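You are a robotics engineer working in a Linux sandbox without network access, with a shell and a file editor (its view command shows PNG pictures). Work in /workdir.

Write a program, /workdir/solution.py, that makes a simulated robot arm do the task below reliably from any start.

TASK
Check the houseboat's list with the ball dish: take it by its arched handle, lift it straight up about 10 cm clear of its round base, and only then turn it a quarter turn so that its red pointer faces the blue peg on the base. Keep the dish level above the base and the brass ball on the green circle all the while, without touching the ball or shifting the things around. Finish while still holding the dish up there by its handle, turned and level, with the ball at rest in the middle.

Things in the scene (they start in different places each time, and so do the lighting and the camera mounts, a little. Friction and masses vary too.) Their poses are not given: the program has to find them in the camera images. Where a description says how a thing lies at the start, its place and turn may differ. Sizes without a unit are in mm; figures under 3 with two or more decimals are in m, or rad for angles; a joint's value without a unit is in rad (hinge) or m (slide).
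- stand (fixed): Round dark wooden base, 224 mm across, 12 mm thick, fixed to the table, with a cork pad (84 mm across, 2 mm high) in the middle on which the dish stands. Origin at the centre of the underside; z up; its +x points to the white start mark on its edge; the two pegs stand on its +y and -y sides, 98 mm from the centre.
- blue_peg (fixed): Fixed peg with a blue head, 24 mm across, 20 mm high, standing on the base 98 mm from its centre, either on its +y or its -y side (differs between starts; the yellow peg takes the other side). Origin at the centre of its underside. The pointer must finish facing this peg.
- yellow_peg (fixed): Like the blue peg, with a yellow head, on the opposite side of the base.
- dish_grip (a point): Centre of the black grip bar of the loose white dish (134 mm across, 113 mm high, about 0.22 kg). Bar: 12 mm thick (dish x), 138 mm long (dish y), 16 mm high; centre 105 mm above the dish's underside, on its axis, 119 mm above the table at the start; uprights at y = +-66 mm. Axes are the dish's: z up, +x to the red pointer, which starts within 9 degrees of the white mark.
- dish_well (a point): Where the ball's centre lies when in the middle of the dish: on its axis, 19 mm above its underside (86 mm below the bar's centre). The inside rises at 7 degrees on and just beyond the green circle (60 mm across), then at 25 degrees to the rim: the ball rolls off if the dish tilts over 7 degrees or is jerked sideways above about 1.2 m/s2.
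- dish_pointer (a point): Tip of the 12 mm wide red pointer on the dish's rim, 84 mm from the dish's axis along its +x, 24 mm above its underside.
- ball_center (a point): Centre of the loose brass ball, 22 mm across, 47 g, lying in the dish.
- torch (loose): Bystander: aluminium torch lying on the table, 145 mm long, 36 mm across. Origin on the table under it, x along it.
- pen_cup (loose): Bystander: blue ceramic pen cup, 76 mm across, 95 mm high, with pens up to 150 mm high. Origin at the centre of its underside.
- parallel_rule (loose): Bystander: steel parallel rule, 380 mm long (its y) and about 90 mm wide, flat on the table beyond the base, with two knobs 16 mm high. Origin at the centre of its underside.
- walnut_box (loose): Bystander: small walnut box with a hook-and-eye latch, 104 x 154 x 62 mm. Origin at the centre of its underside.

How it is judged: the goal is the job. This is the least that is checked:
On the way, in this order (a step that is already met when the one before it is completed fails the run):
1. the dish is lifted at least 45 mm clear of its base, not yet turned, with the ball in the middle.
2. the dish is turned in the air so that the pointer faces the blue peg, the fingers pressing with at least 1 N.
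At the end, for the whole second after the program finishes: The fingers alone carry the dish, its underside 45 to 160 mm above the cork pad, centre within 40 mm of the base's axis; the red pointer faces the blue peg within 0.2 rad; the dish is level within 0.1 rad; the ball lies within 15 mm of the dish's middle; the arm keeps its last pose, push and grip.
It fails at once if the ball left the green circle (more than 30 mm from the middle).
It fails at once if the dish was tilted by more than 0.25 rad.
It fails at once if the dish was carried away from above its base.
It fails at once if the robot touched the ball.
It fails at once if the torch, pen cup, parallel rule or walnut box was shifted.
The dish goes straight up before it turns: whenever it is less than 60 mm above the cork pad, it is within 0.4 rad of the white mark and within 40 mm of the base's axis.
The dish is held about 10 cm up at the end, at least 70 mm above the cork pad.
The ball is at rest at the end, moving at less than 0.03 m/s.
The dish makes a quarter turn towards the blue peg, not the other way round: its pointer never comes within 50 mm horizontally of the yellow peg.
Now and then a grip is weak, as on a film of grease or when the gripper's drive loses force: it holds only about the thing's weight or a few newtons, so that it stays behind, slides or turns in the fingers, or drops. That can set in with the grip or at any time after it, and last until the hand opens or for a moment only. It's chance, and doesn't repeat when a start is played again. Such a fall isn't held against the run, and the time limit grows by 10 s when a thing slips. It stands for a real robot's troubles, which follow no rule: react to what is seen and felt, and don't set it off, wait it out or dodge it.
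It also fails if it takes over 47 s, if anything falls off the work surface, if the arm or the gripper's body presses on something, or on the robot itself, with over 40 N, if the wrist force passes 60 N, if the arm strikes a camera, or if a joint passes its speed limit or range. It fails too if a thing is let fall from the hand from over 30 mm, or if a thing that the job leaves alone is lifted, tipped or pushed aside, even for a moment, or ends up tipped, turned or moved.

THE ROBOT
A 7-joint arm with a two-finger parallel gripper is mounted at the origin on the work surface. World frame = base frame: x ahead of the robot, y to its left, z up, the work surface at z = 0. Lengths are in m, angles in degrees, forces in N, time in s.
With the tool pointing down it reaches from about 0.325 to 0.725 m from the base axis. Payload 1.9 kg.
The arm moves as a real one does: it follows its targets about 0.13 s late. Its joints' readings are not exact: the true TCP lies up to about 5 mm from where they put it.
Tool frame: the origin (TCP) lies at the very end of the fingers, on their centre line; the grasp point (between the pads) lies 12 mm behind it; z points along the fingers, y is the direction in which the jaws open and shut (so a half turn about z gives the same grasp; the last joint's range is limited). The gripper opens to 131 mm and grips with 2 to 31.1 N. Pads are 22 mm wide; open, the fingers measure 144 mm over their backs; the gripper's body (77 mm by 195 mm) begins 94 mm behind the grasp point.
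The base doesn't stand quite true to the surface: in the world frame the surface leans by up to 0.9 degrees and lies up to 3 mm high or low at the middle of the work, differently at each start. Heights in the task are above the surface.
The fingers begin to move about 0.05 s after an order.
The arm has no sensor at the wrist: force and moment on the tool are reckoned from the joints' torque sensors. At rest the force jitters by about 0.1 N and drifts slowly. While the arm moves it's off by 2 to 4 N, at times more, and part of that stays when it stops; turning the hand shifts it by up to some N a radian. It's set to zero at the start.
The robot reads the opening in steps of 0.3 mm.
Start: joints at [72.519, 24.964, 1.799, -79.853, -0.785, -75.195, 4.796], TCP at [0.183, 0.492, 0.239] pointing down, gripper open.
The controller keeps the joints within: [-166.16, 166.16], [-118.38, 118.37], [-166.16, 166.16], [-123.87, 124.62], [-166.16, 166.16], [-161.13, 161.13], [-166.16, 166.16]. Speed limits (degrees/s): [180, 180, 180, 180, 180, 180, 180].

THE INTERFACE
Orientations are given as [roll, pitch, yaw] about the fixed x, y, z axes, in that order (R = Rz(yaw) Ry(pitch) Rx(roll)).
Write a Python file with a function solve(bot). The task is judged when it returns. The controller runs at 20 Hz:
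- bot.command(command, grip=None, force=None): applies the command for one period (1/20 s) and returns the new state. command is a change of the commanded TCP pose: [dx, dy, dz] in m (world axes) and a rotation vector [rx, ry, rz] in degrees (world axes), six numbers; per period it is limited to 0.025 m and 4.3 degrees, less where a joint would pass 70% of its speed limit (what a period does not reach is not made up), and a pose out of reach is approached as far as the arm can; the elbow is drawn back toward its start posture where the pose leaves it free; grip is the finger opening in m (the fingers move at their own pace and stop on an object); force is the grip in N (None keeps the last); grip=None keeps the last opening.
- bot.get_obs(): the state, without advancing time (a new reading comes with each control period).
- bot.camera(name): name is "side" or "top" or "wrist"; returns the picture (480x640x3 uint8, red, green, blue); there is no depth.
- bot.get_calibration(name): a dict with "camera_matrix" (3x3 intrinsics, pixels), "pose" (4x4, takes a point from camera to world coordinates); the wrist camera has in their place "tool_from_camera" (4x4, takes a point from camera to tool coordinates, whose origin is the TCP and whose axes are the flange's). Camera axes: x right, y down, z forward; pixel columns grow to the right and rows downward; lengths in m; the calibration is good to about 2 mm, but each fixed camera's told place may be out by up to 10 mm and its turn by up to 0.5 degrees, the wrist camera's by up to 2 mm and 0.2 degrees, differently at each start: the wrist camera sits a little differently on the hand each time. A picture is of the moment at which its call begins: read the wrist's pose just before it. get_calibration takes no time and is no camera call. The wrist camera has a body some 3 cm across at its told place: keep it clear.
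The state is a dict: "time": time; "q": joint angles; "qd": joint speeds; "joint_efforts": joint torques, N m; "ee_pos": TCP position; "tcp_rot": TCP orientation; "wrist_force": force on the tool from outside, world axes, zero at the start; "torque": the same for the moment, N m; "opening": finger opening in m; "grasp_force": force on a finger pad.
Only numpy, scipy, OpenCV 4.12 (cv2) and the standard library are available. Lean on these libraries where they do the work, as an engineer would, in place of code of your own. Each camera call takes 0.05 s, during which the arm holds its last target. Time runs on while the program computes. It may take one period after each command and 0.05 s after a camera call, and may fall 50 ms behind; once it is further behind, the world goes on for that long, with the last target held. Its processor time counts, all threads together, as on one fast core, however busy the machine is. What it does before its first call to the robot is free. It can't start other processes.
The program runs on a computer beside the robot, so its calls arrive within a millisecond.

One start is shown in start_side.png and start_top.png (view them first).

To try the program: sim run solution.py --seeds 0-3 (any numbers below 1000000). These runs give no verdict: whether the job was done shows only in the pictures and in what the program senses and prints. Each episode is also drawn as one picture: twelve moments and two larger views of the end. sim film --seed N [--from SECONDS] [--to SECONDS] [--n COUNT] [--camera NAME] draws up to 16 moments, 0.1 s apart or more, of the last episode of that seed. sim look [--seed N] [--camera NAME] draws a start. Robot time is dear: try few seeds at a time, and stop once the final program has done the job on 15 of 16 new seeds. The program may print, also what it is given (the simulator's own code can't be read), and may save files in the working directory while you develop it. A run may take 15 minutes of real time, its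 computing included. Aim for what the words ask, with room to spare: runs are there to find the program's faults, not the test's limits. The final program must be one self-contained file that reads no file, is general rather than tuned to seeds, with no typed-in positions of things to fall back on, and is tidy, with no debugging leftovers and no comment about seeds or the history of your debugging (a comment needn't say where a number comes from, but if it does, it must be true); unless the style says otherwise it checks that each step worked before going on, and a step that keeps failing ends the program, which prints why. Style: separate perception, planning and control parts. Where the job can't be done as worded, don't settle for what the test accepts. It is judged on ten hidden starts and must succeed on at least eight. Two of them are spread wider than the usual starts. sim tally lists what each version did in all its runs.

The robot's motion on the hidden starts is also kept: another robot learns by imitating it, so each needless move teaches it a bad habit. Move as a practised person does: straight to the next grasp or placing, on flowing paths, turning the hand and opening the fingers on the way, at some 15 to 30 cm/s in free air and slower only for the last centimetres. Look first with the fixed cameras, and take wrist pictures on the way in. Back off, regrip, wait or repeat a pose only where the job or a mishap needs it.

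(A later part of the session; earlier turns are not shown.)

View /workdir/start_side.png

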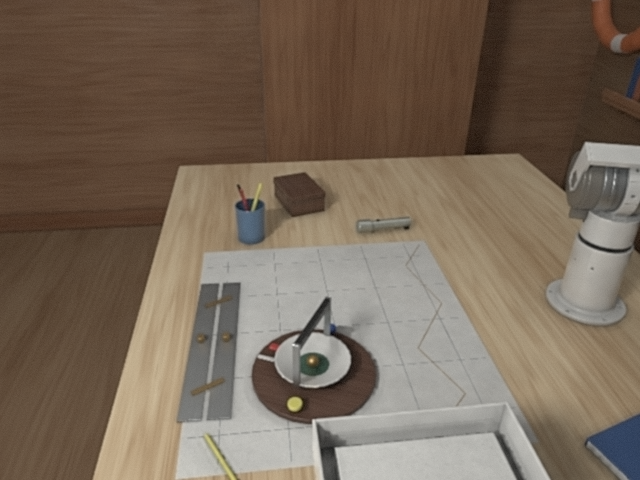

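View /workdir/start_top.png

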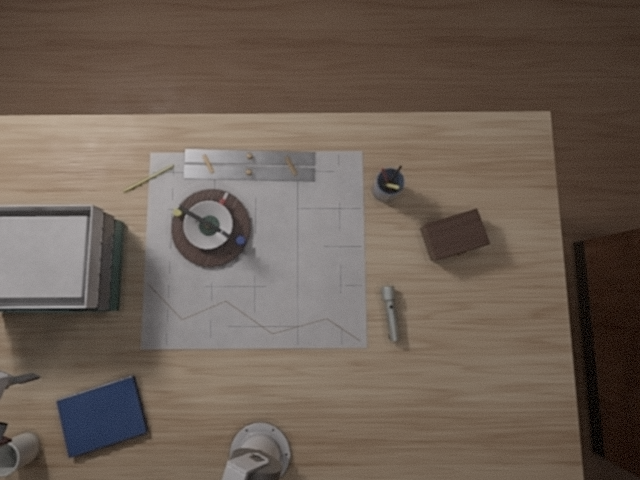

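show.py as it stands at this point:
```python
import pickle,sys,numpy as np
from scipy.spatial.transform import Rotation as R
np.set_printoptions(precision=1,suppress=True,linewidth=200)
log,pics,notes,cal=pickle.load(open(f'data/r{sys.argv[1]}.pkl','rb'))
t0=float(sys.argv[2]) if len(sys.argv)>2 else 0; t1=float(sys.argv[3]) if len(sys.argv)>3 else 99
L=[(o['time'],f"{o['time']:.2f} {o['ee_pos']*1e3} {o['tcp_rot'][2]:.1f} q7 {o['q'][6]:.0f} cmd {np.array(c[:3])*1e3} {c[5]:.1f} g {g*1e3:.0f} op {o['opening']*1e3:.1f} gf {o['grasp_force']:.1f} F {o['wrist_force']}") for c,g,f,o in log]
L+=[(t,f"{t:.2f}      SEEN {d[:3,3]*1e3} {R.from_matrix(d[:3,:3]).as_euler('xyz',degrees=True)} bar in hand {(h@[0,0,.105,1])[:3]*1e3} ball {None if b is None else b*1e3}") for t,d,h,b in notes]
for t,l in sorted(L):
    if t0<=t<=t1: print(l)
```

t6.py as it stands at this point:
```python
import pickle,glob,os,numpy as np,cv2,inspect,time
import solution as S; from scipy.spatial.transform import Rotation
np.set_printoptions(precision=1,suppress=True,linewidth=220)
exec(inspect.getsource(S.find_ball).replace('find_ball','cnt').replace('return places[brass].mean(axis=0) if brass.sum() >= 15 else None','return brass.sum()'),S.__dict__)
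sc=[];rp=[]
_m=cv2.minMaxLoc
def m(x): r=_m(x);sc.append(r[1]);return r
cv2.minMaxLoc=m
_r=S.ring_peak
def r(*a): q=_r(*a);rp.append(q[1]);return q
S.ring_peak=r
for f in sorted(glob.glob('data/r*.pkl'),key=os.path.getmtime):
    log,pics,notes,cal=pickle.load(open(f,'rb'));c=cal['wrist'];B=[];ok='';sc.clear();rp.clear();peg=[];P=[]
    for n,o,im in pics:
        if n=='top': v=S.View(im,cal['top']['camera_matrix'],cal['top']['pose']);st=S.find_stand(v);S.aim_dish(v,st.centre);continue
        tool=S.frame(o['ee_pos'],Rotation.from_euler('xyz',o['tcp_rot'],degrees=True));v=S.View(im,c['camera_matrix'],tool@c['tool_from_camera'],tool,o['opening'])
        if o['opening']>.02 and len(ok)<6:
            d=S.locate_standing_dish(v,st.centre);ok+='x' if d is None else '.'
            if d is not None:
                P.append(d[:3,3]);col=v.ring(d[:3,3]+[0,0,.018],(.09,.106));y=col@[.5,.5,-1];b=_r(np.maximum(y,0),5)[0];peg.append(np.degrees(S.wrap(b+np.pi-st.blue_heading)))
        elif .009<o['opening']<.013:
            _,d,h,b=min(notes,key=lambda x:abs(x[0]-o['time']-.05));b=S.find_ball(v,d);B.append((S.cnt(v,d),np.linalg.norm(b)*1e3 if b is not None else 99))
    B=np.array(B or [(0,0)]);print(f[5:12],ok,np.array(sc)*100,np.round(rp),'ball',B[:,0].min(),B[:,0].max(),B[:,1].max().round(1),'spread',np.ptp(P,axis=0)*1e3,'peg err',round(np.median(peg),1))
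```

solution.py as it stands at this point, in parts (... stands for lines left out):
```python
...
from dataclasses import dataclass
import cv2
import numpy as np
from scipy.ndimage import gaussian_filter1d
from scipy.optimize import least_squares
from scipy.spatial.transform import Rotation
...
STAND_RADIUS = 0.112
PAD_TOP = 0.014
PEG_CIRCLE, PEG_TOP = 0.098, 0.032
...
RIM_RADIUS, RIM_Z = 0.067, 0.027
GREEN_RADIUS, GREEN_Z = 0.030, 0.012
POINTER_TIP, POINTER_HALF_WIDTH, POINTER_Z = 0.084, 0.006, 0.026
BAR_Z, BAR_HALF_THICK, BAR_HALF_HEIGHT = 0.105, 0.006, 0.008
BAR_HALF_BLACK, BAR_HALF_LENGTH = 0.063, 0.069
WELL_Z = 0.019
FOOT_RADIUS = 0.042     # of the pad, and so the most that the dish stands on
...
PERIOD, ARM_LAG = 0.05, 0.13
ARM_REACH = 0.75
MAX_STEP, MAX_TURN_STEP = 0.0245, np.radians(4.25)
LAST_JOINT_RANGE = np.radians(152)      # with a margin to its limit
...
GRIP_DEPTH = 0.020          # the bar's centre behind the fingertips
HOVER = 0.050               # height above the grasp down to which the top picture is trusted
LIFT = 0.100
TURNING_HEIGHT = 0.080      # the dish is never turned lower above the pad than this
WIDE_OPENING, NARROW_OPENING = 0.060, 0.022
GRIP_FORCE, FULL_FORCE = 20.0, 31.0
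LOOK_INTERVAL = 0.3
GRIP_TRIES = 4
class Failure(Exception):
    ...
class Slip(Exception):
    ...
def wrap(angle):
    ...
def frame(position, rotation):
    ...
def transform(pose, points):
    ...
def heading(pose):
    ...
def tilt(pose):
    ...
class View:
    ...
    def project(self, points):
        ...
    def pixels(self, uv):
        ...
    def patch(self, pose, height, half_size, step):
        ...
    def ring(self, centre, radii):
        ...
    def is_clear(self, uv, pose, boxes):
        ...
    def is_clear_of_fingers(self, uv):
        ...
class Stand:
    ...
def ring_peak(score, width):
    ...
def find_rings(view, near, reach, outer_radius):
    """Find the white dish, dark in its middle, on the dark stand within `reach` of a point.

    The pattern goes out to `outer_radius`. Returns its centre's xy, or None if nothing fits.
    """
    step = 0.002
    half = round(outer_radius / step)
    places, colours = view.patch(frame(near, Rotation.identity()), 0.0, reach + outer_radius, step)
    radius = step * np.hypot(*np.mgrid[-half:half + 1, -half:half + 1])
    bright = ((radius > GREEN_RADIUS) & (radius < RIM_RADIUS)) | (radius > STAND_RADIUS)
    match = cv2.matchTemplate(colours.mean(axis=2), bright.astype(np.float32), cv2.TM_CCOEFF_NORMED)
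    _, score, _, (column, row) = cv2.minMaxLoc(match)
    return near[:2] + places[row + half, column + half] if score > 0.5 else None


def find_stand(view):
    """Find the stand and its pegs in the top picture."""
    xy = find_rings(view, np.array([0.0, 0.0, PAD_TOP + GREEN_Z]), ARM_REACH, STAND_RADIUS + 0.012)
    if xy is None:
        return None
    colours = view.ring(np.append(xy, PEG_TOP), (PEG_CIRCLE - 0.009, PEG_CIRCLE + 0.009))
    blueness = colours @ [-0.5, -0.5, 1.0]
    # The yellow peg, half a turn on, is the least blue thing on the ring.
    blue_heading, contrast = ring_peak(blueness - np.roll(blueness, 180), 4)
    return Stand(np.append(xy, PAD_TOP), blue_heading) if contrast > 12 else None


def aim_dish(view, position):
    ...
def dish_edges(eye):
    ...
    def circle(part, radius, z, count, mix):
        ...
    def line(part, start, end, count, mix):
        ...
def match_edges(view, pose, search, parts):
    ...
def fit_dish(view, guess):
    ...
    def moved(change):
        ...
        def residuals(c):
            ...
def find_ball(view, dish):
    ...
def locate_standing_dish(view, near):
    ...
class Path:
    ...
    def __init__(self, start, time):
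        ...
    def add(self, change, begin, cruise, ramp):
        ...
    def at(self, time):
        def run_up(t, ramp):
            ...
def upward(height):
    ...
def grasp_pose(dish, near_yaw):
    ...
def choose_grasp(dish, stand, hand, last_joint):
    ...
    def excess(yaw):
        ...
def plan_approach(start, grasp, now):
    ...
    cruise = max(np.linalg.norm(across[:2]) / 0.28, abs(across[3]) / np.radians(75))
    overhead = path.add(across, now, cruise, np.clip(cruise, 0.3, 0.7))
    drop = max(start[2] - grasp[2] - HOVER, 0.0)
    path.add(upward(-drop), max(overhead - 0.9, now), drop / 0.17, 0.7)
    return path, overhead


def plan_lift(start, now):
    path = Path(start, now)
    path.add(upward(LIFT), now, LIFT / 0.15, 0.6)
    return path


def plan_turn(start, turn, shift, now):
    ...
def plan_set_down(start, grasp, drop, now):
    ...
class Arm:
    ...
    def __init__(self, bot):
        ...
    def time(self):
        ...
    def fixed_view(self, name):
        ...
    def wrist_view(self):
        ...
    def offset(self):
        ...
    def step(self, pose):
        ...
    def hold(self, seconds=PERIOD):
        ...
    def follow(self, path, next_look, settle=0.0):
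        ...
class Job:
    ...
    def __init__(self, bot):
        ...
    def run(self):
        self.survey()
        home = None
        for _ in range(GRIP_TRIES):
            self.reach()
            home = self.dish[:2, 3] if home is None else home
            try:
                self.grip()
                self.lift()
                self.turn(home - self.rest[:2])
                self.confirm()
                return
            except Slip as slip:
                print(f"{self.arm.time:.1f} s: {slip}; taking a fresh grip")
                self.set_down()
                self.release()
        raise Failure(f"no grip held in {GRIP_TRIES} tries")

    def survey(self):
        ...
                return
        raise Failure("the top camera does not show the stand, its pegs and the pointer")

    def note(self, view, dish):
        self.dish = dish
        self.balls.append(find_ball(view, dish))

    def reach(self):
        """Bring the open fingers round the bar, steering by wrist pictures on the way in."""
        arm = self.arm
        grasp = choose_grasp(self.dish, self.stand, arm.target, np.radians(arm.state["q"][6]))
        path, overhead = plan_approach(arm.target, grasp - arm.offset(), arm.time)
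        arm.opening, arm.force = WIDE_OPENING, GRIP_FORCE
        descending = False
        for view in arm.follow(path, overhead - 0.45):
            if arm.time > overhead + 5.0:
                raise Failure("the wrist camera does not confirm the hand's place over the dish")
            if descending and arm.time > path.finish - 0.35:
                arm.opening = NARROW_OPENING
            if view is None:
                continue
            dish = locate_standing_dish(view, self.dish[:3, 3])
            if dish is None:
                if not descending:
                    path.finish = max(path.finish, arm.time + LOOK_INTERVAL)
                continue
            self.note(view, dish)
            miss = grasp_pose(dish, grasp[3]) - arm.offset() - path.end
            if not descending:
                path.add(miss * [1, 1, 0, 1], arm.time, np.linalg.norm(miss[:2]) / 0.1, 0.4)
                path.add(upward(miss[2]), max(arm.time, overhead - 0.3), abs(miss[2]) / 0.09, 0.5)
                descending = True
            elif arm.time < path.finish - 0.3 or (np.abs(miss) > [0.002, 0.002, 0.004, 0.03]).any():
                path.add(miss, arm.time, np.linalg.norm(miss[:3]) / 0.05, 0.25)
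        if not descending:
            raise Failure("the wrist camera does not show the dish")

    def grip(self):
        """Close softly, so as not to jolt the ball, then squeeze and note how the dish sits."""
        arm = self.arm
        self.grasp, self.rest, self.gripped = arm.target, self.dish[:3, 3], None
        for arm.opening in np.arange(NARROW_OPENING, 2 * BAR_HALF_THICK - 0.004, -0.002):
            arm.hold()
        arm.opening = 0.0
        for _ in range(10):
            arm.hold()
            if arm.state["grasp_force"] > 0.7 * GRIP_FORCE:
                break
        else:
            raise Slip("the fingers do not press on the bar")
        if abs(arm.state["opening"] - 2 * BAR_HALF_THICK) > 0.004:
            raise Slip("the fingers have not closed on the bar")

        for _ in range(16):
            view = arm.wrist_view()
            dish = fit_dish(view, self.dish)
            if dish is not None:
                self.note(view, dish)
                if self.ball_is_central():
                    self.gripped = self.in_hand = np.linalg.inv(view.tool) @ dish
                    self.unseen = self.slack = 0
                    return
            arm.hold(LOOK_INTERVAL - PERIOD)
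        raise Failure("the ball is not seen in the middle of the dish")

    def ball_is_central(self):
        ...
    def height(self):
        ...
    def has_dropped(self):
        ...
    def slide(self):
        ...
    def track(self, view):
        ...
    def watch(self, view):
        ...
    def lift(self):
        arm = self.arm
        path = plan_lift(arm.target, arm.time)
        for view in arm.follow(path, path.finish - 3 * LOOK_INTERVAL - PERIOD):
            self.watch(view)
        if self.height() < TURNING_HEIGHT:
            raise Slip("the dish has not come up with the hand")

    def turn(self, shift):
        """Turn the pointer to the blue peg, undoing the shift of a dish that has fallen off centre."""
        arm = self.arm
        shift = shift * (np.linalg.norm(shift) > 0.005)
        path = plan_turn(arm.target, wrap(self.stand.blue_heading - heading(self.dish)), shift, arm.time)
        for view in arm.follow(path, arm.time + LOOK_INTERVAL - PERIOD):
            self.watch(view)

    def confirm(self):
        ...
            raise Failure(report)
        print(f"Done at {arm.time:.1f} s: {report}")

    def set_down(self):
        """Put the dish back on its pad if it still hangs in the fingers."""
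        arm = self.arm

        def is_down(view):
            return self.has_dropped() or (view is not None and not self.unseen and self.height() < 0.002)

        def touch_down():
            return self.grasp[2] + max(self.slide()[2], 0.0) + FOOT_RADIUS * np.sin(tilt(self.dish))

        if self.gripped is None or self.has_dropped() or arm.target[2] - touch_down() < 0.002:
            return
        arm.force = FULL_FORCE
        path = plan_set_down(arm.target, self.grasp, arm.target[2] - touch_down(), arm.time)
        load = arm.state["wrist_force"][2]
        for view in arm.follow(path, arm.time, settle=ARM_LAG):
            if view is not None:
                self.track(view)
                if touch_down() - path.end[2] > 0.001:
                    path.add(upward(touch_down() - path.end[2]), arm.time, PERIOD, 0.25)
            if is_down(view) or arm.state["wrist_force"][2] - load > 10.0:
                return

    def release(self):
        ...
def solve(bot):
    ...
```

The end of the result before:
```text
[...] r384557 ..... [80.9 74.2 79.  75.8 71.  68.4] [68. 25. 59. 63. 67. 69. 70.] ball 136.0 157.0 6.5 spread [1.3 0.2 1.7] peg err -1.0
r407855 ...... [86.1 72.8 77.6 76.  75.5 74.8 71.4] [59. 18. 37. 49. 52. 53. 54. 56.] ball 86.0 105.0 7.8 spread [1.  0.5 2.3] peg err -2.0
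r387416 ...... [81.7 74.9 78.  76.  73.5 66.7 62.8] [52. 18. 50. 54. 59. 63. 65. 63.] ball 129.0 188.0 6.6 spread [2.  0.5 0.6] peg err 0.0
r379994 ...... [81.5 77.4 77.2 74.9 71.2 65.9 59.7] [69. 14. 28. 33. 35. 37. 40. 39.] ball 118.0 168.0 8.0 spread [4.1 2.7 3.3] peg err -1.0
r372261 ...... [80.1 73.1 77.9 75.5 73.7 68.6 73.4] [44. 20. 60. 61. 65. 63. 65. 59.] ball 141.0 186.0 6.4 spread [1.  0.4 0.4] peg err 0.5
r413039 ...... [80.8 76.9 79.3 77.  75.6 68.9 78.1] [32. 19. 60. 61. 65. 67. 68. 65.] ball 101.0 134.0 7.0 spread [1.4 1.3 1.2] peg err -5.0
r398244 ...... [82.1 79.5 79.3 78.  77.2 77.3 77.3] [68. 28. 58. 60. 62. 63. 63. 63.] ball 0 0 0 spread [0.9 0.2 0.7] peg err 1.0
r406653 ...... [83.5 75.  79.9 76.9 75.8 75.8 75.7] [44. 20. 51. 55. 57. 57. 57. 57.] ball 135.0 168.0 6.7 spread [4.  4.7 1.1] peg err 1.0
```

```bash
cd /workdir; python3 - <<'E'
s=open('solution.py').read()
def rep(a,b):
    global s
    assert a in s,a
    s=s.replace(a,b)
rep("if score > 0.5 else","if score > 0.45 else")
rep('''    colours = view.ring(np.append(xy, PEG_TOP), (PEG_CIRCLE - 0.009, PEG_CIRCLE + 0.009))
    blueness = colours @ [-0.5, -0.5, 1.0]
''','''    centre = np.append(xy, PAD_TOP)
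    blueness = peg_blueness(view, centre)
''')
rep("    return Stand(np.append(xy, PAD_TOP), blue_heading) if contrast > 12 else None\n",'''    return Stand(centre, blue_heading) if contrast > 12 else None


def refine_stand(view, stand, centre):
    """Sharpen the pegs' line from a wrist picture, by the peg that the handle does not hide."""
    eye = view.pose[:2, 3] - centre[:2]
    blue_is_near = np.cos(np.arctan2(eye[1], eye[0]) - stand.blue_heading) > 0
    offsets = wrap(np.radians(np.arange(360)) - stand.blue_heading - (0 if blue_is_near else np.pi))
    score = peg_blueness(view, centre) * (1 if blue_is_near else -1) * (np.abs(offsets) < 0.35)
    if score.max() < 15:
        return stand
    return Stand(centre, stand.blue_heading + offsets[score > 0.4 * score.max()].mean())
''')
rep('''def find_stand(view):''','''def peg_blueness(view, centre):
    """How blue, or if negative how yellow, the pegs' circle is at each degree."""
    colours = view.ring(centre + [0, 0, PEG_TOP - PAD_TOP], (PEG_CIRCLE - 0.009, PEG_CIRCLE + 0.009))
    return colours @ [-0.5, -0.5, 1.0]


def find_stand(view):''')
rep('''        home = None
        for _ in range(GRIP_TRIES):
            self.reach()
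            home = self.dish[:2, 3] if home is None else home
''','''        for attempt in range(GRIP_TRIES):
            view = self.reach()
            if attempt == 0:
                self.stand = refine_stand(view, self.stand, self.dish[:3, 3])
''')
rep("self.turn(home - self.rest[:2])","self.turn()")
rep("def turn(self, shift):","def turn(self):")
rep("        shift = shift * (np.linalg.norm(shift) > 0.005)\n","        shift = (self.stand.centre - self.rest)[:2]\n        shift *= np.linalg.norm(shift) > 0.005\n")
rep('''    if score.max() < 15:
        return stand
    return Stand(centre, stand.blue_heading + offsets[score > 0.4 * score.max()].mean())''','''    correction = offsets[score > 0.4 * score.max()].mean() if score.max() > 15 else 0.0
    return Stand(centre, stand.blue_heading + correction)''')
a=s.index("    def reach(self)");b=s.index("    def grip(self)")
s=s[:a]+'''    def reach(self):
        """Bring the open fingers round the bar, steering by wrist pictures on the way in.

        Returns the last picture that showed the dish.
        """
        arm = self.arm
        grasp = choose_grasp(self.dish, self.stand, arm.target, np.radians(arm.state["q"][6]))
        path, overhead = plan_approach(arm.target, grasp - arm.offset(), arm.time)
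        arm.opening, arm.force = WIDE_OPENING, GRIP_FORCE
        sighting = None
        for view in arm.follow(path, overhead - 0.45):
            if arm.time > overhead + 5.0:
                raise Failure("the wrist camera does not confirm the hand's place over the dish")
            dish = None if view is None else locate_standing_dish(view, self.dish[:3, 3])
            if dish is not None:
                self.note(view, dish)
                miss = grasp_pose(dish, grasp[3]) - arm.offset() - path.end
                if sighting is None:
                    plan_descent(path, miss, arm.time, overhead)
                else:
                    plan_correction(path, miss, arm.time)
                sighting = view
            if sighting is None:
                path.finish = max(path.finish, arm.time + PERIOD)
            elif arm.time > path.finish - 0.35:
                arm.opening = NARROW_OPENING
        return sighting

'''+s[b:]
rep('''def plan_lift(''','''def plan_descent(path, miss, now, overhead):
    """Extend the approach from its hover to the grasp, which lies `miss` from the path's end."""
    path.add(miss * [1, 1, 0, 1], now, np.linalg.norm(miss[:2]) / 0.1, 0.4)
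    path.add(upward(miss[2]), max(now, overhead - 0.3), abs(miss[2]) / 0.09, 0.5)


def plan_correction(path, miss, now):
    """Blend in a better estimate of the grasp, unless it would cost time for next to nothing."""
    if now < path.finish - 0.3 or (np.abs(miss) > [0.002, 0.002, 0.004, 0.03]).any():
        path.add(miss, now, np.linalg.norm(miss[:3]) / 0.05, 0.25)


def plan_lift(''')
open('solution.py','w').write(s)
t=open('t6.py').read()
t=t.replace("P.append(d[:3,3]);","P.append(d[:3,3]);ref=np.degrees(S.refine_stand(v,st,d[:3,3]).blue_heading-st.blue_heading);").replace("round(np.median(peg),1))","round(np.median(peg),1),round(ref,1))").replace("np.array(sc)*100,np.round(rp),","")
open('t6.py','w').write(t)
E
python3 t6.py; . ./mk.sh; sed -i 's/GAP=0.0121/GAP=0.0135/' inj.txt;  mk drop 0.2 9 14 | tee o1;  sed -i 's/GAP=0.0135/GAP=0.0124/' inj.txt; mk drop 1.9 0.06 15 | tee o2;  python3 show.py $(awk '/log/{print $2}' o1) 4.4 8 | awk 'NR%3==0||/SEEN/'; python3 show.py $(awk '/log/{print $2}' o2) 5.5 10 | grep SEEN
```

```text
r391168 ..... ball 133.0 156.0 5.2 spread [1.1 0.1 0.6] peg err 0.0 0.5
r381953 ...... ball 97.0 183.0 7.3 spread [1.1 0.3 0.7] peg err -1.0 -1.0
r382305 ..... ball 115.0 142.0 6.7 spread [0.9 0.7 0.9] peg err -2.0 -0.5
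r404493 ..... ball 104.0 148.0 7.3 spread [1.1 0.5 0.3] peg err 0.0 0.5
r387156 ..... ball 101.0 152.0 6.2 spread [0.9 0.4 1.3] peg err 0.0 -0.5
r374131 ..... ball 132.0 184.0 6.7 spread [2.1 0.8 1.6] peg err 5.0 -1.0
r385034 .... ball 100.0 155.0 5.4 spread [0.6 0.2 1. ] peg err -2.0 -2.0
r351274 ..... ball 140.0 189.0 6.3 spread [1.3 0.2 0.5] peg err -2.0 -1.5
r384557 ..... ball 136.0 157.0 6.5 spread [1.3 0.2 1.7] peg err -1.0 -0.5
r407855 ...... ball 86.0 105.0 7.8 spread [1.  0.5 2.3] peg err -2.0 -1.5
r387416 ...... ball 129.0 188.0 6.6 spread [2.  0.5 0.6] peg err 0.0 0.0
r379994 ...... ball 118.0 168.0 8.0 spread [4.1 2.7 3.3] peg err -1.0 -0.5
r372261 ...... ball 141.0 186.0 6.4 spread [1.  0.4 0.4] peg err 0.5 0.5
r413039 ...... ball 101.0 134.0 7.0 spread [1.4 1.3 1.2] peg err -5.0 1.5
r398244 ...... ball 0 0 0 spread [0.9 0.2 0.7] peg err 1.0 1.0
r406653 ...... ball 135.0 168.0 6.7 spread [4.  4.7 1.1] peg err 1.0 1.0
seed 14: ran (11.92 s, 0.12 s of it while the program computed)
  peaks (forces smoothed over 0.04 s; joint_speed as a share of its limit): {'wrist_N': 3.81, 'joint_speed': 0.33}
  printed:
    4.9 s: the bar has slid 28 mm in the fingers; taking a fresh grip
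    Done at 10.6 s: dish 100 mm up, pointer -0.3 deg off the blue peg, tilt 0.7 deg
    log 398244
seed 14 drawn, picture: /workdir/pics/film_27_14.png
seed 15: ran (8.67 s, 0.12 s of it while the program computed)
  peaks (forces smoothed over 0.04 s; joint_speed as a share of its limit): {'wrist_N': 3.11, 'joint_speed': 0.33}
  printed:
    Done at 7.4 s: dish 100 mm up, pointer 0.2 deg off the blue peg, tilt 0.1 deg
    log 406653
seed 15 drawn, picture: /workdir/pics/film_28_15.png
4.52 [637.7  24.  104. ] -50.3 q7 54 cmd [0.  0.  5.3] 0.0 g 14 op 13.4 gf 0.2 F [ 0.3  2.5 -0.5]
4.57      SEEN [638.6  24.1  15.2] [-0.5 -0.6 39.8] bar in hand [ -0.5   0.3 -16.2] ball [-5.   1.3]
4.67 [637.4  24.3 112.4] -50.3 q7 54 cmd [0. 0. 6.] 0.0 g 14 op 13.4 gf 0.2 F [ 0.1  2.6 -1.3]
4.82 [637.6  24.1 129.9] -50.3 q7 54 cmd [ 0.   0.  11.2] 0.0 g 14 op 13.4 gf 0.0 F [ 1.1  0.3 -2.2]
4.87      SEEN [638.7  24.   15.2] [-0.6 -0.6 39.8] bar in hand [-0.3  0.3  9.7] ball [-5.3  1.5]
4.97 [639.6  23.6 150.5] -50.3 q7 55 cmd [0. 0. 0.] 0.0 g 60 op 18.1 gf 0.0 F [-0.7  2.3  0.4]
5.07      SEEN [638.8  23.8  15.5] [-0.6 -0.5 39.6] bar in hand [-1.5  1.1 31. ] ball [-5.4  1.2]
5.12 [638.   24.5 150.1] -50.3 q7 55 cmd [0. 0. 0.] 0.0 g 60 op 47.4 gf 0.0 F [-0.2  2.  -1.5]
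5.27      SEEN [638.8  23.8  15.5] [-0.7 -0.4 39.6] bar in hand [-0.5  0.5 30. ] ball [-5.2  1.3]
5.37      SEEN [638.8  23.9  15.5] [-0.6 -0.3 39.6] bar in hand [-0.2  0.1 29.7] ball [-5.5  1. ]
5.42 [637.8  24.3 150.4] -50.3 q7 55 cmd [-0.2  0.  -0. ] -0.0 g 60 op 60.0 gf 0.0 F [ 0.6  0.2 -2. ]
5.57 [637.6  24.3 150.3] -50.4 q7 55 cmd [-0.   0.  -1.2] -0.0 g 60 op 60.0 gf 0.0 F [ 0.7 -0.8 -2.1]
5.67      SEEN [638.8  23.9  15.6] [-0.5 -0.3 39.6] bar in hand [ 0.1 -0.  29.2] ball [-5.3  0.6]
5.72 [637.6  24.3 147.2] -50.4 q7 55 cmd [ 0.1  0.  -4.6] 0.0 g 60 op 60.0 gf 0.0 F [ 1.2  0.7 -0.9]
5.87 [638.1  24.3 139.4] -50.4 q7 56 cmd [-0.1 -0.  -4.4] -0.0 g 60 op 60.0 gf 0.0 F [0.8 1.2 1.2]
5.97      SEEN [638.7  23.9  15.4] [-0.6 -0.3 39.7] bar in hand [-0.1  0.1 14.4] ball [-5.1  1.3]
6.02 [637.1  24.4 125.1] -50.4 q7 56 cmd [ 0.   0.  -6.5] 0.0 g 60 op 60.0 gf 0.0 F [-0.2  0.6  0.9]
6.17 [637.5  24.4 113.5] -50.4 q7 56 cmd [ 0.   0.  -2.5] 0.0 g 22 op 60.0 gf 0.0 F [-1.   0.9 -0.1]
6.27      SEEN [638.6  24.   15.5] [-0.6 -0.3 39.7] bar in hand [  0.1  -0.2 -10.9] ball [-5.   1.2]
6.32 [637.2  24.5 104.4] -50.3 q7 56 cmd [ 0.   0.  -1.3] 0.0 g 22 op 36.7 gf 0.0 F [-0.4  1.3  1.1]
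6.47 [637.6  24.4 102.1] -50.3 q7 56 cmd [ 0.  0. -0.] 0.0 g 22 op 22.7 gf 0.0 F [-0.9  1.4 -0.4]
6.62 [637.5  24.4 101. ] -50.3 q7 56 cmd [0. 0. 0.] 0.0 g 18 op 20.8 gf 0.0 F [-0.1  1.6  0.1]
6.77 [637.4  24.4 100.9] -50.3 q7 56 cmd [0. 0. 0.] 0.0 g 12 op 15.1 gf 0.0 F [-0.   3.2  0.4]
6.92      SEEN [638.5  24.   15.2] [-0.6 -0.5 39.9] bar in hand [ -0.1   1.  -19. ] ball [-5.1  1. ]
7.07 [637.6  24.7 101.1] -50.2 q7 57 cmd [0.  0.  0.8] 0.0 g 0 op 11.8 gf 20.0 F [-1.1  0.8 -2.5]
7.22 [635.8  24.5 101.8] -50.3 q7 57 cmd [0.  0.  5.3] 0.0 g 0 op 11.8 gf 20.0 F [ 0.7  0.5 -3.5]
7.27      SEEN [635.9  23.8  15.8] [-0.3 -0.3 39.8] bar in hand [ -0.1   1.  -19. ] ball [-5.1  0.9]
7.37 [636.9  24.4 111.4] -50.2 q7 57 cmd [0. 0. 6.] 0.0 g 0 op 11.8 gf 20.0 F [-0.5  2.1 -6.2]
7.52 [637.1  24.5 129. ] -50.3 q7 57 cmd [ 0.   0.  11.2] 0.0 g 0 op 11.8 gf 20.0 F [-1.1  1.5 -5.4]
7.57      SEEN [637.6  23.8  42.9] [-0.5 -0.5 39.8] bar in hand [ -0.1   1.  -18.9] ball [-5.6  1.3]
7.67 [638.4  24.2 151.3] -50.3 q7 57 cmd [0.  0.  7.3] 0.0 g 0 op 11.8 gf 20.0 F [-0.2  1.4 -4.7]
7.82 [637.7  24.4 172.6] -50.3 q7 57 cmd [0.  0.  7.9] 0.0 g 0 op 11.8 gf 20.0 F [ 0.1  1.7 -4.2]
7.87      SEEN [638.5  23.8  85.8] [-0.7 -0.6 39.9] bar in hand [ -0.2   0.8 -18.1] ball [-5.4  1.6]
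7.97 [638.2  24.1 190.3] -50.3 q7 57 cmd [0.  0.  2.6] 0.0 g 0 op 11.8 gf 20.0 F [ 1.6  1.9 -5.6]
5.77      SEEN [512.1  90.2 117.1] [  0.3   0.1 -69.8] bar in hand [ -0.3  -1.6 -20.7] ball [6.4 1.4]
6.07      SEEN [512.6  90.4 117.1] [  0.3   0.1 -85.8] bar in hand [ -0.3  -1.7 -20.7] ball [6.1 1.1]
6.37      SEEN [513.1  90.5 116.9] [   0.3    0.3 -102.5] bar in hand [ -0.3  -1.4 -20.7] ball [6.3 1.1]
6.67      SEEN [513.5  90.4 116.8] [   0.2    0.3 -119. ] bar in hand [ -0.3  -1.5 -20.6] ball [6.4 1.1]
6.97      SEEN [513.7  90.2 117.1] [   0.2    0.2 -134.3] bar in hand [ -0.4  -1.6 -21. ] ball [6.4 1.3]
7.37      SEEN [513.6  90.2 116.9] [   0.1    0.1 -140.8] bar in hand [ -0.3  -1.6 -21.2] ball [6.3 1.4]
```

```bash
cd /workdir; . ./mk.sh; sed -i 's/GAP=0.0124/GAP=0.0131/' inj.txt; mk drop 1.9 0.04 15 | tee o2;  python3 show.py $(awk '/log/{print $2}' o2) 5.2 9.5 | awk 'NR%3==0||/SEEN/'
```

```text
seed 15: ran (12.58 s, 0.13 s of it while the program computed)
  peaks (forces smoothed over 0.04 s; joint_speed as a share of its limit): {'wrist_N': 3.21, 'joint_speed': 0.33}
  printed:
    5.9 s: the dish has left the fingers; taking a fresh grip
    Done at 11.3 s: dish 100 mm up, pointer -0.1 deg off the blue peg, tilt 0.6 deg
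    log 406653
seed 15 drawn, picture: /workdir/pics/film_29_15.png
5.33 [512.4  88.6 200.7] 29.6 q7 -17 cmd [0. 0. 0.] -0.8 g 0 op 11.8 gf 20.0 F [ 1.  -0.6 -2.4]
5.43      SEEN [511.7  90.3 116.4] [  0.2   0.1 -60.4] bar in hand [ -0.3  -1.6 -20.6] ball [6.5 1.6]
5.48 [512.4  88.4 200.9] 27.5 q7 -15 cmd [0. 0. 0.] -2.8 g 0 op 11.8 gf 20.0 F [-0.5 -1.2 -1.1]
5.63 [512.7  88.2 201.7] 22.2 q7 -10 cmd [0. 0. 0.] -2.7 g 0 op 11.8 gf 20.0 F [ 0.8  0.3 -2.1]
5.73      SEEN [512.2  90.1 117.2] [  0.3   0.1 -69.8] bar in hand [ -0.3  -1.6 -20.6] ball [6.3 1.3]
5.78 [513.4  88.1 202.8] 14.6 q7 -3 cmd [0. 0. 0.] -4.1 g 0 op 12.9 gf 0.0 F [-1.5 -0.8  0.5]
5.93 [513.3  88.2 202.6] 6.6 q7 4 cmd [0. 0. 0.] 0.0 g 60 op 1.1 gf 0.0 F [-0.6 -2.3 -0.2]
6.08      SEEN [513.2  91.5  18.4] [  3.3   1.5 -78.6] bar in hand [-5.8  0.3 79.3] ball [6.  0.6]
6.23 [513.2  88.9 202. ] 2.5 q7 8 cmd [0. 0. 0.] 0.0 g 60 op 54.5 gf 0.0 F [-0.   0.2  2.1]
6.28      SEEN [511.6  90.7  16.6] [  0.3   0.4 -79.1] bar in hand [-2.  -1.  80.4] ball [ 5.5 -1.6]
6.38 [512.5  88.7 200.9] 2.4 q7 8 cmd [0. 0. 0.] 0.0 g 60 op 59.7 gf 0.0 F [ 0.7 -1.5  1. ]
6.48      SEEN [511.7  90.7  17. ] [  0.3   0.5 -79. ] bar in hand [-1.  -1.1 78.9] ball [5.3 1.6]
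6.53 [512.5  88.6 201. ] 2.4 q7 9 cmd [-0.   0.  -0.1] 0.3 g 60 op 60.0 gf 0.0 F [ 0.6 -1.7  1. ]
6.58      SEEN [511.7  90.6  16.9] [  0.3   0.5 -79. ] bar in hand [-1.  -1.2 79. ] ball [ 5.6 -2.3]
6.68 [512.5  88.7 200.7] 3.2 q7 8 cmd [-0.3  0.3 -1.4] 2.0 g 60 op 60.0 gf 0.0 F [-0.7 -1.7  2. ]
6.83 [512.2  89.3 196.8] 7.5 q7 4 cmd [-0.1  0.1 -8.6] 0.9 g 60 op 60.0 gf 0.0 F [-0.3 -0.5  2.5]
6.88      SEEN [511.6  90.7  16.2] [  0.2   0.4 -78.7] bar in hand [-0.9 -0.7 75.6] ball [ 7.  -1.3]
6.98 [512.2  89.7 184.1] 10.4 q7 2 cmd [-0.1  0.  -8.7] 0.1 g 60 op 60.0 gf 0.0 F [-0.4 -2.1  2.1]
7.13 [511.6  89.7 159.2] 11.1 q7 1 cmd [ -0.2   0.  -12.8] 0.1 g 60 op 60.0 gf 0.0 F [-1.5 -2.5  3.8]
7.18      SEEN [511.3  90.6  14.9] [  0.2   0.6 -79. ] bar in hand [-0.5  0.1 39.3] ball [7.3 0.7]
7.28 [510.5  89.6 133.6] 11.4 q7 1 cmd [-0.1 -0.  -6.1] -0.1 g 60 op 60.0 gf 0.0 F [-1.  -1.4  1.7]
7.43 [510.3  89.5 113.8] 11.3 q7 1 cmd [-0.1 -0.  -3.6] -0.1 g 22 op 55.3 gf 0.0 F [-0.6 -0.4  1.9]
7.48      SEEN [511.1  90.7  15.7] [  0.1   0.6 -78.9] bar in hand [ 0.8  0.2 -6.9] ball [7.2 0.3]
7.58 [510.2  89.5 103.9] 11.1 q7 1 cmd [ 0.   0.  -0.4] 0.0 g 22 op 27.7 gf 0.0 F [ 0.5 -1.4  2.7]
7.73 [510.4  89.8 101.6] 11.0 q7 1 cmd [0. 0. 0.] 0.0 g 22 op 22.2 gf 0.0 F [-1.5 -0.8  1.7]
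7.88 [510.4  89.7 101. ] 11.0 q7 1 cmd [0. 0. 0.] 0.0 g 16 op 18.9 gf 0.0 F [-0.2 -0.5  2. ]
8.03 [510.5  88.9 100.7] 11.0 q7 1 cmd [0. 0. 0.] 0.0 g 10 op 13.2 gf 0.3 F [-0.9 -1.7  1.6]
8.13      SEEN [511.2  91.2  16.7] [  0.1   0.4 -78.5] bar in hand [  0.9  -1.6 -20.9] ball [6.7 0.8]
8.18 [510.4  88.9 100.7] 11.0 q7 1 cmd [0. 0. 0.] 0.0 g 0 op 11.8 gf 20.0 F [ 0.6 -2.3  3.8]
8.33 [510.2  89.7 100.7] 11.0 q7 1 cmd [0.  0.  1.5] 0.0 g 0 op 11.8 gf 20.0 F [ 1.1 -2.4  0.6]
8.48      SEEN [508.6  93.4  17.4] [ -0.1   0.7 -78.6] bar in hand [  0.9  -1.5 -21. ] ball [6.6 0.7]
8.63 [509.2  89.7 115.6] 11.0 q7 2 cmd [0.  0.  6.7] 0.0 g 0 op 11.8 gf 20.0 F [-0.3 -1.4 -3.8]
8.78      SEEN [510.3  92.4  44.6] [  0.1   0.5 -78.5] bar in hand [  0.9  -1.6 -21.1] ball [ 6.5 -0.3]
8.93 [509.7  89.7 156.8] 11.0 q7 2 cmd [0.  0.  6.9] 0.0 g 0 op 11.8 gf 20.0 F [-0.6 -2.3 -3.8]
9.08      SEEN [511.2  92.4  88. ] [  0.3   0.4 -78.5] bar in hand [  0.9  -1.6 -21. ] ball [6.8 0.3]
9.23 [510.   89.6 192.5] 11.0 q7 2 cmd [0.  0.  1.7] 0.0 g 0 op 11.8 gf 20.0 F [-0.3 -1.  -1.6]
9.38      SEEN [511.1  92.2 113.8] [  0.2   0.4 -78.5] bar in hand [  0.9  -1.6 -20.9] ball [6.8 0.7]
```

```bash
cd /workdir; sed -n '1,50p;395,640p' solution.py; python3 -m pyflakes solution.py; awk 'length>120' solution.py
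```

```bash
cd /workdir; sim run solution.py --seeds 100-107 | grep -v printed
```

```text
"""Lift the ball dish by its handle, turn it to the blue peg and hold it there.

The top camera finds the stand and the pegs. The wrist camera fits a model of the dish on the
way in, and keeps watching it in the fingers, so that a slip leads to a fresh grip.
Lengths are in m and angles in rad. A hand pose is the array [x, y, z, yaw], pointing down.
"""
from dataclasses import dataclass

import cv2
import numpy as np
from scipy.ndimage import gaussian_filter1d
from scipy.optimize import least_squares
from scipy.spatial.transform import Rotation

cv2.setNumThreads(1)

# The stand; heights above the table.
STAND_RADIUS = 0.112
PAD_TOP = 0.014
PEG_CIRCLE, PEG_TOP = 0.098, 0.032

# The dish; heights above its underside.
RIM_RADIUS, RIM_Z = 0.067, 0.027
GREEN_RADIUS, GREEN_Z = 0.030, 0.012
POINTER_TIP, POINTER_HALF_WIDTH, POINTER_Z = 0.084, 0.006, 0.026
BAR_Z, BAR_HALF_THICK, BAR_HALF_HEIGHT = 0.105, 0.006, 0.008
BAR_HALF_BLACK, BAR_HALF_LENGTH = 0.063, 0.069
WELL_Z = 0.019
FOOT_RADIUS = 0.042     # of the pad, and so the most that the dish stands on

# The robot.
PERIOD, ARM_LAG = 0.05, 0.13
ARM_REACH = 0.75
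MAX_STEP, MAX_TURN_STEP = 0.0245, np.radians(4.25)
LAST_JOINT_RANGE = np.radians(152)      # with a margin to its limit

# The way the job is done.
GRIP_DEPTH = 0.020          # the bar's centre behind the fingertips
HOVER = 0.050               # height above the grasp down to which the top picture is trusted
LIFT = 0.100
TURNING_HEIGHT = 0.080      # the dish is never turned lower above the pad than this
WIDE_OPENING, NARROW_OPENING = 0.060, 0.022
GRIP_FORCE, FULL_FORCE = 20.0, 31.0
LOOK_INTERVAL = 0.3
GRIP_TRIES = 4


class Failure(Exception):
    """The job cannot go on."""

    path.add(upward(last - drop), now, (drop - last) / 0.18, 0.4)
    path.add(upward(-last), now + (drop - last) / 0.18, last / 0.04, 0.4)
    return path


# ------------------------------------------------------------------------------- control

class Arm:
    """Drives the hand along paths and takes the pictures."""

    def __init__(self, bot):
        self.bot = bot
        self.state = bot.get_obs()
        self.target = np.append(self.state["ee_pos"], np.radians(self.state["tcp_rot"][2]))
        self.trail = [(self.time, *self.target)]
        self.opening, self.force = None, GRIP_FORCE

    @property
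    def time(self):
        return self.state["time"]

    def fixed_view(self, name):
        calibration = self.bot.get_calibration(name)
        view = View(self.bot.camera(name), calibration["camera_matrix"], calibration["pose"])
        self.state = self.bot.get_obs()
        return view

    def wrist_view(self):
        calibration = self.bot.get_calibration("wrist")
        state = self.bot.get_obs()
        image = self.bot.camera("wrist")
        self.state = self.bot.get_obs()
        tool = frame(state["ee_pos"], Rotation.from_euler("xyz", state["tcp_rot"], degrees=True))
        return View(image, calibration["camera_matrix"], tool @ calibration["tool_from_camera"],
                    tool, state["opening"])

    def offset(self):
        """The hand's pose as read, less the target that it should have reached by now."""
        times, *targets = np.array(self.trail).T
        due = [np.interp(self.time - ARM_LAG, times, column) for column in targets]
        offset = np.append(self.state["ee_pos"], np.radians(self.state["tcp_rot"][2])) - due
        return np.append(offset[:3], wrap(offset[3]))

    def step(self, pose):
        change = pose - self.target
        change[:3] /= max(np.linalg.norm(change[:3]) / MAX_STEP, 1.0)
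        change[3] = np.clip(change[3], -MAX_TURN_STEP, MAX_TURN_STEP)
        self.trail.append((self.time, *self.target))
        self.state = self.bot.command([*change[:3], 0.0, 0.0, np.degrees(change[3])],
                                      grip=self.opening, force=self.force)
        self.target = self.target + change
        self.trail.append((self.time, *self.target))

    def hold(self, seconds=PERIOD):
        for _ in range(round(seconds / PERIOD)):
            self.step(self.target)

    def follow(self, path, next_look, settle=0.0):
        """Follow a path, yielding after each step a wrist view when one is due, else None."""
        while self.time < path.finish + settle:
            due = self.time + 1.5 * PERIOD > next_look
            # A picture holds the target for a period: leading it by half a period evens that out.
            self.step(path.at(self.time + (1.5 if due else 1.0) * PERIOD))
            if due:
                next_look = self.time + LOOK_INTERVAL
            yield self.wrist_view() if due else None


class Job:
    """The steps of the job, each checked, and the recovery from a slip."""

    def __init__(self, bot):
        self.arm = Arm(bot)
        self.stand = None
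        self.dish = None        # its latest pose in the world
        self.balls = []         # the ball's place in the dish in each picture, or None
        self.grasp = None       # the arm's target when it gripped
        self.rest = None        # where the dish stood then
        self.gripped = None     # the dish in the tool frame, when gripped ...
        self.in_hand = None     # ... and when last seen
        self.unseen = 0         # pictures in a row without the dish
        self.slack = 0          # periods in a row with little force on the pads

    def run(self):
        self.survey()
        for attempt in range(GRIP_TRIES):
            view = self.reach()
            if attempt == 0:
                self.stand = refine_stand(view, self.stand, self.dish[:3, 3])
            try:
                self.grip()
                self.lift()
                self.turn()
                self.confirm()
                return
            except Slip as slip:
                print(f"{self.arm.time:.1f} s: {slip}; taking a fresh grip")
                self.set_down()
                self.release()
        raise Failure(f"no grip held in {GRIP_TRIES} tries")

    def survey(self):
        for _ in range(3):
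            view = self.arm.fixed_view("top")
            self.stand = find_stand(view)
            self.dish = None if self.stand is None else aim_dish(view, self.stand.centre)
            if self.dish is not None:
                return
        raise Failure("the top camera does not show the stand, its pegs and the pointer")

    def note(self, view, dish):
        self.dish = dish
        self.balls.append(find_ball(view, dish))

    def reach(self):
        """Bring the open fingers round the bar, steering by wrist pictures on the way in.

        Returns the last picture that showed the dish.
        """
        arm = self.arm
        grasp = choose_grasp(self.dish, self.stand, arm.target, np.radians(arm.state["q"][6]))
        path, overhead = plan_approach(arm.target, grasp - arm.offset(), arm.time)
        arm.opening, arm.force = WIDE_OPENING, GRIP_FORCE
        sighting = None
        for view in arm.follow(path, overhead - 0.45):
            if arm.time > overhead + 5.0:
                raise Failure("the wrist camera does not confirm the hand's place over the dish")
            dish = None if view is None else locate_standing_dish(view, self.dish[:3, 3])
            if dish is not None:
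                self.note(view, dish)
                miss = grasp_pose(dish, grasp[3]) - arm.offset() - path.end
                if sighting is None:
                    plan_descent(path, miss, arm.time, overhead)
                else:
                    plan_correction(path, miss, arm.time)
                sighting = view
            if sighting is None:
                path.finish = max(path.finish, arm.time + PERIOD)
            elif arm.time > path.finish - 0.35:
                arm.opening = NARROW_OPENING
        return sighting

    def grip(self):
        """Close softly, so as not to jolt the ball, then squeeze and note how the dish sits."""
        arm = self.arm
        self.grasp, self.rest, self.gripped = arm.target, self.dish[:3, 3], None
        for arm.opening in np.arange(NARROW_OPENING, 2 * BAR_HALF_THICK - 0.004, -0.002):
            arm.hold()
        arm.opening = 0.0
        for _ in range(10):
            arm.hold()
            if arm.state["grasp_force"] > 0.7 * GRIP_FORCE:
                break
        else:
            raise Slip("the fingers do not press on the bar")
        if abs(arm.state["opening"] - 2 * BAR_HALF_THICK) > 0.004:
            raise Slip("the fingers have not closed on the bar")

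        for _ in range(16):
            view = arm.wrist_view()
            dish = fit_dish(view, self.dish)
            if dish is not None:
                self.note(view, dish)
                if self.ball_is_central():
                    self.gripped = self.in_hand = np.linalg.inv(view.tool) @ dish
                    self.unseen = self.slack = 0
                    return
            arm.hold(LOOK_INTERVAL - PERIOD)
        raise Failure("the ball is not seen in the middle of the dish")

    def ball_is_central(self):
        return all(ball is not None and np.linalg.norm(ball) < 0.012 for ball in self.balls[-2:])

    def height(self):
        return self.dish[2, 3] - self.rest[2]

    def has_dropped(self):
        return self.arm.state["opening"] < BAR_HALF_THICK + 0.002 or self.slide()[2] > GRIP_DEPTH + BAR_HALF_HEIGHT

    def slide(self):
        """How far the bar has moved in the fingers since the grip, in the tool frame."""
        return transform(self.in_hand, [0, 0, BAR_Z]) - transform(self.gripped, [0, 0, BAR_Z])

    def track(self, view):
        """Find the dish again, where the fingers had it or where it may have stayed behind."""
        for guess in (view.tool @ self.in_hand, self.dish):
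            dish = fit_dish(view, guess)
            if dish is not None:
                self.note(view, dish)
                self.in_hand, self.unseen = np.linalg.inv(view.tool) @ dish, 0
                return
        self.unseen += 1

    def watch(self, view):
        """Raise Slip if the grip is felt or seen to fail."""
        if self.has_dropped():
            raise Slip("the dish has left the fingers")
        self.slack = self.slack + 1 if self.arm.state["grasp_force"] < 0.4 * GRIP_FORCE else 0
        if self.slack >= 4:
            raise Slip("the fingers have lost their force")
        if view is None:
            return
        self.track(view)
        slide = np.linalg.norm(self.slide())
        if slide > 0.0025 or self.unseen:
            self.arm.force = FULL_FORCE
        if self.unseen >= 3:
            raise Slip("the dish is not seen in the fingers")
        if slide > 0.005:
            raise Slip(f"the bar has slid {slide * 1000:.0f} mm in the fingers")
        if tilt(self.dish) > 0.06:
            raise Slip("the dish hangs askew")

    def lift(self):
        arm = self.arm
        path = plan_lift(arm.target, arm.time)
        for view in arm.follow(path, path.finish - 3 * LOOK_INTERVAL - PERIOD):
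            self.watch(view)
        if self.height() < TURNING_HEIGHT:
            raise Slip("the dish has not come up with the hand")

    def turn(self):
        """Turn the pointer to the blue peg, undoing the shift of a dish that has fallen off centre."""
        arm = self.arm
        shift = (self.stand.centre - self.rest)[:2]
        shift *= np.linalg.norm(shift) > 0.005
        path = plan_turn(arm.target, wrap(self.stand.blue_heading - heading(self.dish)), shift, arm.time)
        for view in arm.follow(path, arm.time + LOOK_INTERVAL - PERIOD):
            self.watch(view)

    def confirm(self):
        """See that the dish hangs still, high and turned, with the ball at rest in its middle."""
        arm = self.arm
        before = self.slide()
        for view in arm.follow(Path(arm.target, arm.time + 6.0), arm.time + ARM_LAG):
            self.watch(view)
            if view is None or self.unseen:
                continue
            creep, before = np.linalg.norm(self.slide() - before), self.slide()
            ball_rests = self.ball_is_central() and np.linalg.norm(self.balls[-1] - self.balls[-2]) < 0.002
            if ball_rests and creep < 0.0007 and not self.slack:
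                break
        else:
            raise Failure("the dish and the ball are not seen to come to rest")
        height = self.height()
        aim = wrap(heading(self.dish) - self.stand.blue_heading)
```

```text
seed 100: ran (9.26 s, 0.16 s of it while the program computed)
  peaks (forces smoothed over 0.04 s; joint_speed as a share of its limit): {'wrist_N': 2.72, 'joint_speed': 0.33}
    Done at 8.0 s: dish 101 mm up, pointer -0.1 deg off the blue peg, tilt 0.6 deg
seed 101: ran (9.31 s, 0.16 s of it while the program computed)
  peaks (forces smoothed over 0.04 s; joint_speed as a share of its limit): {'wrist_N': 3.16, 'joint_speed': 0.33}
    Done at 8.0 s: dish 99 mm up, pointer -0.1 deg off the blue peg, tilt 1.0 deg
seed 102: ran (9.12 s, 0.17 s of it while the program computed)
  peaks (forces smoothed over 0.04 s; joint_speed as a share of its limit): {'wrist_N': 2.71, 'joint_speed': 0.33}
    Done at 7.8 s: dish 100 mm up, pointer -0.1 deg off the blue peg, tilt 0.2 deg
seed 103: ran (9.61 s, 0.16 s of it while the program computed)
  peaks (forces smoothed over 0.04 s; joint_speed as a share of its limit): {'wrist_N': 3.52, 'joint_speed': 0.34}
    Done at 8.3 s: dish 99 mm up, pointer 0.0 deg off the blue peg, tilt 1.2 deg
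seed 104: ran (8.97 s, 0.12 s of it while the program computed)
  peaks (forces smoothed over 0.04 s; joint_speed as a share of its limit): {'wrist_N': 3.5, 'joint_speed': 0.33}
    Done at 7.7 s: dish 100 mm up, pointer 0.1 deg off the blue peg, tilt 0.3 deg
seed 105: ran (8.48 s, 0.13 s of it while the program computed)
  peaks (forces smoothed over 0.04 s; joint_speed as a share of its limit): {'wrist_N': 3.38, 'joint_speed': 0.33}
    Done at 7.2 s: dish 100 mm up, pointer 0.1 deg off the blue peg, tilt 0.6 deg
seed 106: ran (9.47 s, 0.12 s of it while the program computed)
  peaks (forces smoothed over 0.04 s; joint_speed as a share of its limit): {'wrist_N': 3.85, 'joint_speed': 0.34}
    Done at 8.2 s: dish 100 mm up, pointer -0.0 deg off the blue peg, tilt 0.4 deg
seed 107: ran (9.39 s, 0.09 s of it while the program computed)
  peaks (forces smoothed over 0.04 s; joint_speed as a share of its limit): {'wrist_N': 3.09, 'joint_speed': 0.37}
    Done at 8.1 s: dish 99 mm up, pointer -0.3 deg off the blue peg, tilt 1.2 deg
seed 100 drawn, picture: /workdir/pics/film_37_100.png
seed 101 drawn, picture: /workdir/pics/film_37_101.png
seed 102 drawn, picture: /workdir/pics/film_37_102.png
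seed 103 drawn, picture: /workdir/pics/film_37_103.png
seed 104 drawn, picture: /workdir/pics/film_37_104.png
seed 105 drawn, picture: /workdir/pics/film_37_105.png
seed 106 drawn, picture: /workdir/pics/film_37_106.png
seed 107 drawn, picture: /workdir/pics/film_37_107.png
8 run
```

```bash
cd /workdir; python3 - <<'E'
s=open('solution.py').read()
def rep(a,b):
    global s
    assert a in s,a
    s=s.replace(a,b)
rep('''            if is_down(view) or arm.state["wrist_force"][2] - load > 10.0:
                return
''','''            seen_down = view is not None and not self.unseen and self.height() < 0.002
            felt_down = arm.target[2] - touch_down() < 0.015 and arm.state["wrist_force"][2] - load > 15.0
            if seen_down or felt_down or self.has_dropped():
                return
''')
rep('''        def is_down(view):
            return self.has_dropped() or (view is not None and not self.unseen and self.height() < 0.002)

''','')
rep('''        for arm.opening in np.arange(NARROW_OPENING, 2 * BAR_HALF_THICK - 0.004, -0.002):
''','''        for opening in np.arange(NARROW_OPENING, 2 * BAR_HALF_THICK - 0.004, -0.002):
            arm.opening = opening
''')
open('solution.py','w').write(s)
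E
. ./mk.sh; mk weak 1.2 0 16; sim run solution.py --seeds 200-215 | grep -v -e printed -e drawn; sim tally | tail -3; ls pics | tail -30
```

```text
seed 16: ran (17.77 s, 0.17 s of it while the program computed)
  peaks (forces smoothed over 0.04 s; joint_speed as a share of its limit): {'wrist_N': 3.18, 'joint_speed': 0.33}
  printed:
    6.0 s: the fingers have lost their force; taking a fresh grip
    9.8 s: the bar has slid 8 mm in the fingers; taking a fresh grip
    Done at 16.4 s: dish 100 mm up, pointer 0.0 deg off the blue peg, tilt 1.1 deg
    log 364864
seed 16 drawn, picture: /workdir/pics/film_38_16.png
seed 200: ran (8.98 s, 0.08 s of it while the program computed)
  peaks (forces smoothed over 0.04 s; joint_speed as a share of its limit): {'wrist_N': 3.65, 'joint_speed': 0.33}
    Done at 7.7 s: dish 102 mm up, pointer 0.4 deg off the blue peg, tilt 1.0 deg
seed 201: ran (8.97 s, 0.12 s of it while the program computed)
  peaks (forces smoothed over 0.04 s; joint_speed as a share of its limit): {'wrist_N': 3.23, 'joint_speed': 0.33}
    Done at 7.7 s: dish 99 mm up, pointer 0.0 deg off the blue peg, tilt 0.7 deg
seed 202: ran (9.05 s, 0.15 s of it while the program computed)
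  peaks (forces smoothed over 0.04 s; joint_speed as a share of its limit): {'wrist_N': 3.76, 'joint_speed': 0.33}
    Done at 7.8 s: dish 99 mm up, pointer -0.1 deg off the blue peg, tilt 0.4 deg
seed 203: ran (9.33 s, 0.08 s of it while the program computed)
  peaks (forces smoothed over 0.04 s; joint_speed as a share of its limit): {'wrist_N': 3.42, 'joint_speed': 0.33}
    Done at 8.0 s: dish 101 mm up, pointer -0.0 deg off the blue peg, tilt 0.9 deg
seed 204: ran (9.18 s, 0.13 s of it while the program computed)
  peaks (forces smoothed over 0.04 s; joint_speed as a share of its limit): {'wrist_N': 3.93, 'joint_speed': 0.34}
    Done at 7.9 s: dish 99 mm up, pointer 0.1 deg off the blue peg, tilt 0.4 deg
seed 205: ran (9.37 s, 0.12 s of it while the program computed)
  peaks (forces smoothed over 0.04 s; joint_speed as a share of its limit): {'wrist_N': 3.5, 'joint_speed': 0.34}
    Done at 8.1 s: dish 100 mm up, pointer 0.0 deg off the blue peg, tilt 0.7 deg
seed 206: ran (9.22 s, 0.07 s of it while the program computed)
  peaks (forces smoothed over 0.04 s; joint_speed as a share of its limit): {'wrist_N': 3.21, 'joint_speed': 0.33}
    Done at 7.9 s: dish 98 mm up, pointer -0.1 deg off the blue peg, tilt 1.0 deg
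seed 207: ran (9.22 s, 0.12 s of it while the program computed)
  peaks (forces smoothed over 0.04 s; joint_speed as a share of its limit): {'wrist_N': 3.79, 'joint_speed': 0.33}
    Done at 7.9 s: dish 100 mm up, pointer 0.2 deg off the blue peg, tilt 0.9 deg
seed 208: ran (9.21 s, 0.11 s of it while the program computed)
  peaks (forces smoothed over 0.04 s; joint_speed as a share of its limit): {'wrist_N': 3.45, 'joint_speed': 0.33}
    Done at 7.9 s: dish 99 mm up, pointer -0.3 deg off the blue peg, tilt 0.6 deg
seed 209: ran (9.23 s, 0.08 s of it while the program computed)
  peaks (forces smoothed over 0.04 s; joint_speed as a share of its limit): {'wrist_N': 2.99, 'joint_speed': 0.34}
    Done at 7.9 s: dish 100 mm up, pointer 0.0 deg off the blue peg, tilt 0.6 deg
seed 210: ran (8.77 s, 0.12 s of it while the program computed)
  peaks (forces smoothed over 0.04 s; joint_speed as a share of its limit): {'wrist_N': 2.83, 'joint_speed': 0.33}
    Done at 7.5 s: dish 99 mm up, pointer -0.1 deg off the blue peg, tilt 0.6 deg
seed 211: ran (9.6 s, 0.1 s of it while the program computed)
  peaks (forces smoothed over 0.04 s; joint_speed as a share of its limit): {'wrist_N': 3.63, 'joint_speed': 0.34}
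    Done at 8.3 s: dish 99 mm up, pointer -0.0 deg off the blue peg, tilt 0.6 deg
seed 212: ran (16.48 s, 0.13 s of it while the program computed)
  peaks (forces smoothed over 0.04 s; joint_speed as a share of its limit): {'wrist_N': 3.19, 'joint_speed': 0.35}
    7.2 s: the bar has slid 5 mm in the fingers; taking a fresh grip
    Done at 15.2 s: dish 101 mm up, pointer 0.3 deg off the blue peg, tilt 1.6 deg
seed 213: ran (9.27 s, 0.12 s of it while the program computed)
  peaks (forces smoothed over 0.04 s; joint_speed as a share of its limit): {'wrist_N': 3.3, 'joint_speed': 0.34}
    Done at 8.0 s: dish 100 mm up, pointer 0.0 deg off the blue peg, tilt 0.6 deg
seed 214: ran (9.43 s, 0.13 s of it while the program computed)
  peaks (forces smoothed over 0.04 s; joint_speed as a share of its limit): {'wrist_N': 3.76, 'joint_speed': 0.33}
    Done at 8.1 s: dish 99 mm up, pointer -0.1 deg off the blue peg, tilt 0.7 deg
seed 215: ran (9.77 s, 0.07 s of it while the program computed)
  peaks (forces smoothed over 0.04 s; joint_speed as a share of its limit): {'wrist_N': 2.96, 'joint_speed': 0.37}
    Done at 8.5 s: dish 100 mm up, pointer -0.0 deg off the blue peg, tilt 1.2 deg
16 run
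version 15, solution.py: 8 runs, on seeds 100-107; peak wrist force 4 N, highest fall 0 mm, largest shift of a thing to be left alone 0 mm
version 16, inj.py: 1 runs, on seeds 16; peak wrist force 3 N, highest fall 3 mm, largest shift of a thing to be left alone 0 mm
version 17, solution.py as it stands: 16 runs, on seeds 200-215; peak wrist force 4 N, highest fall 2 mm, largest shift of a thing to be left alone 0 mm
film_37_101.png
film_37_102.png
film_37_103.png
film_37_104.png
film_37_105.png
film_37_106.png
film_37_107.png
film_38_16.png
film_54_200.png
film_54_201.png
film_54_202.png
film_54_203.png
film_54_204.png
film_54_205.png
film_54_206.png
film_54_207.png
film_54_208.png
film_54_209.png
film_54_210.png
film_54_211.png
film_54_212.png
film_54_213.png
film_54_214.png
film_54_215.png
look_1.png
look_2.png
look_3.png
part_0_13.png
w.png
z.png
```

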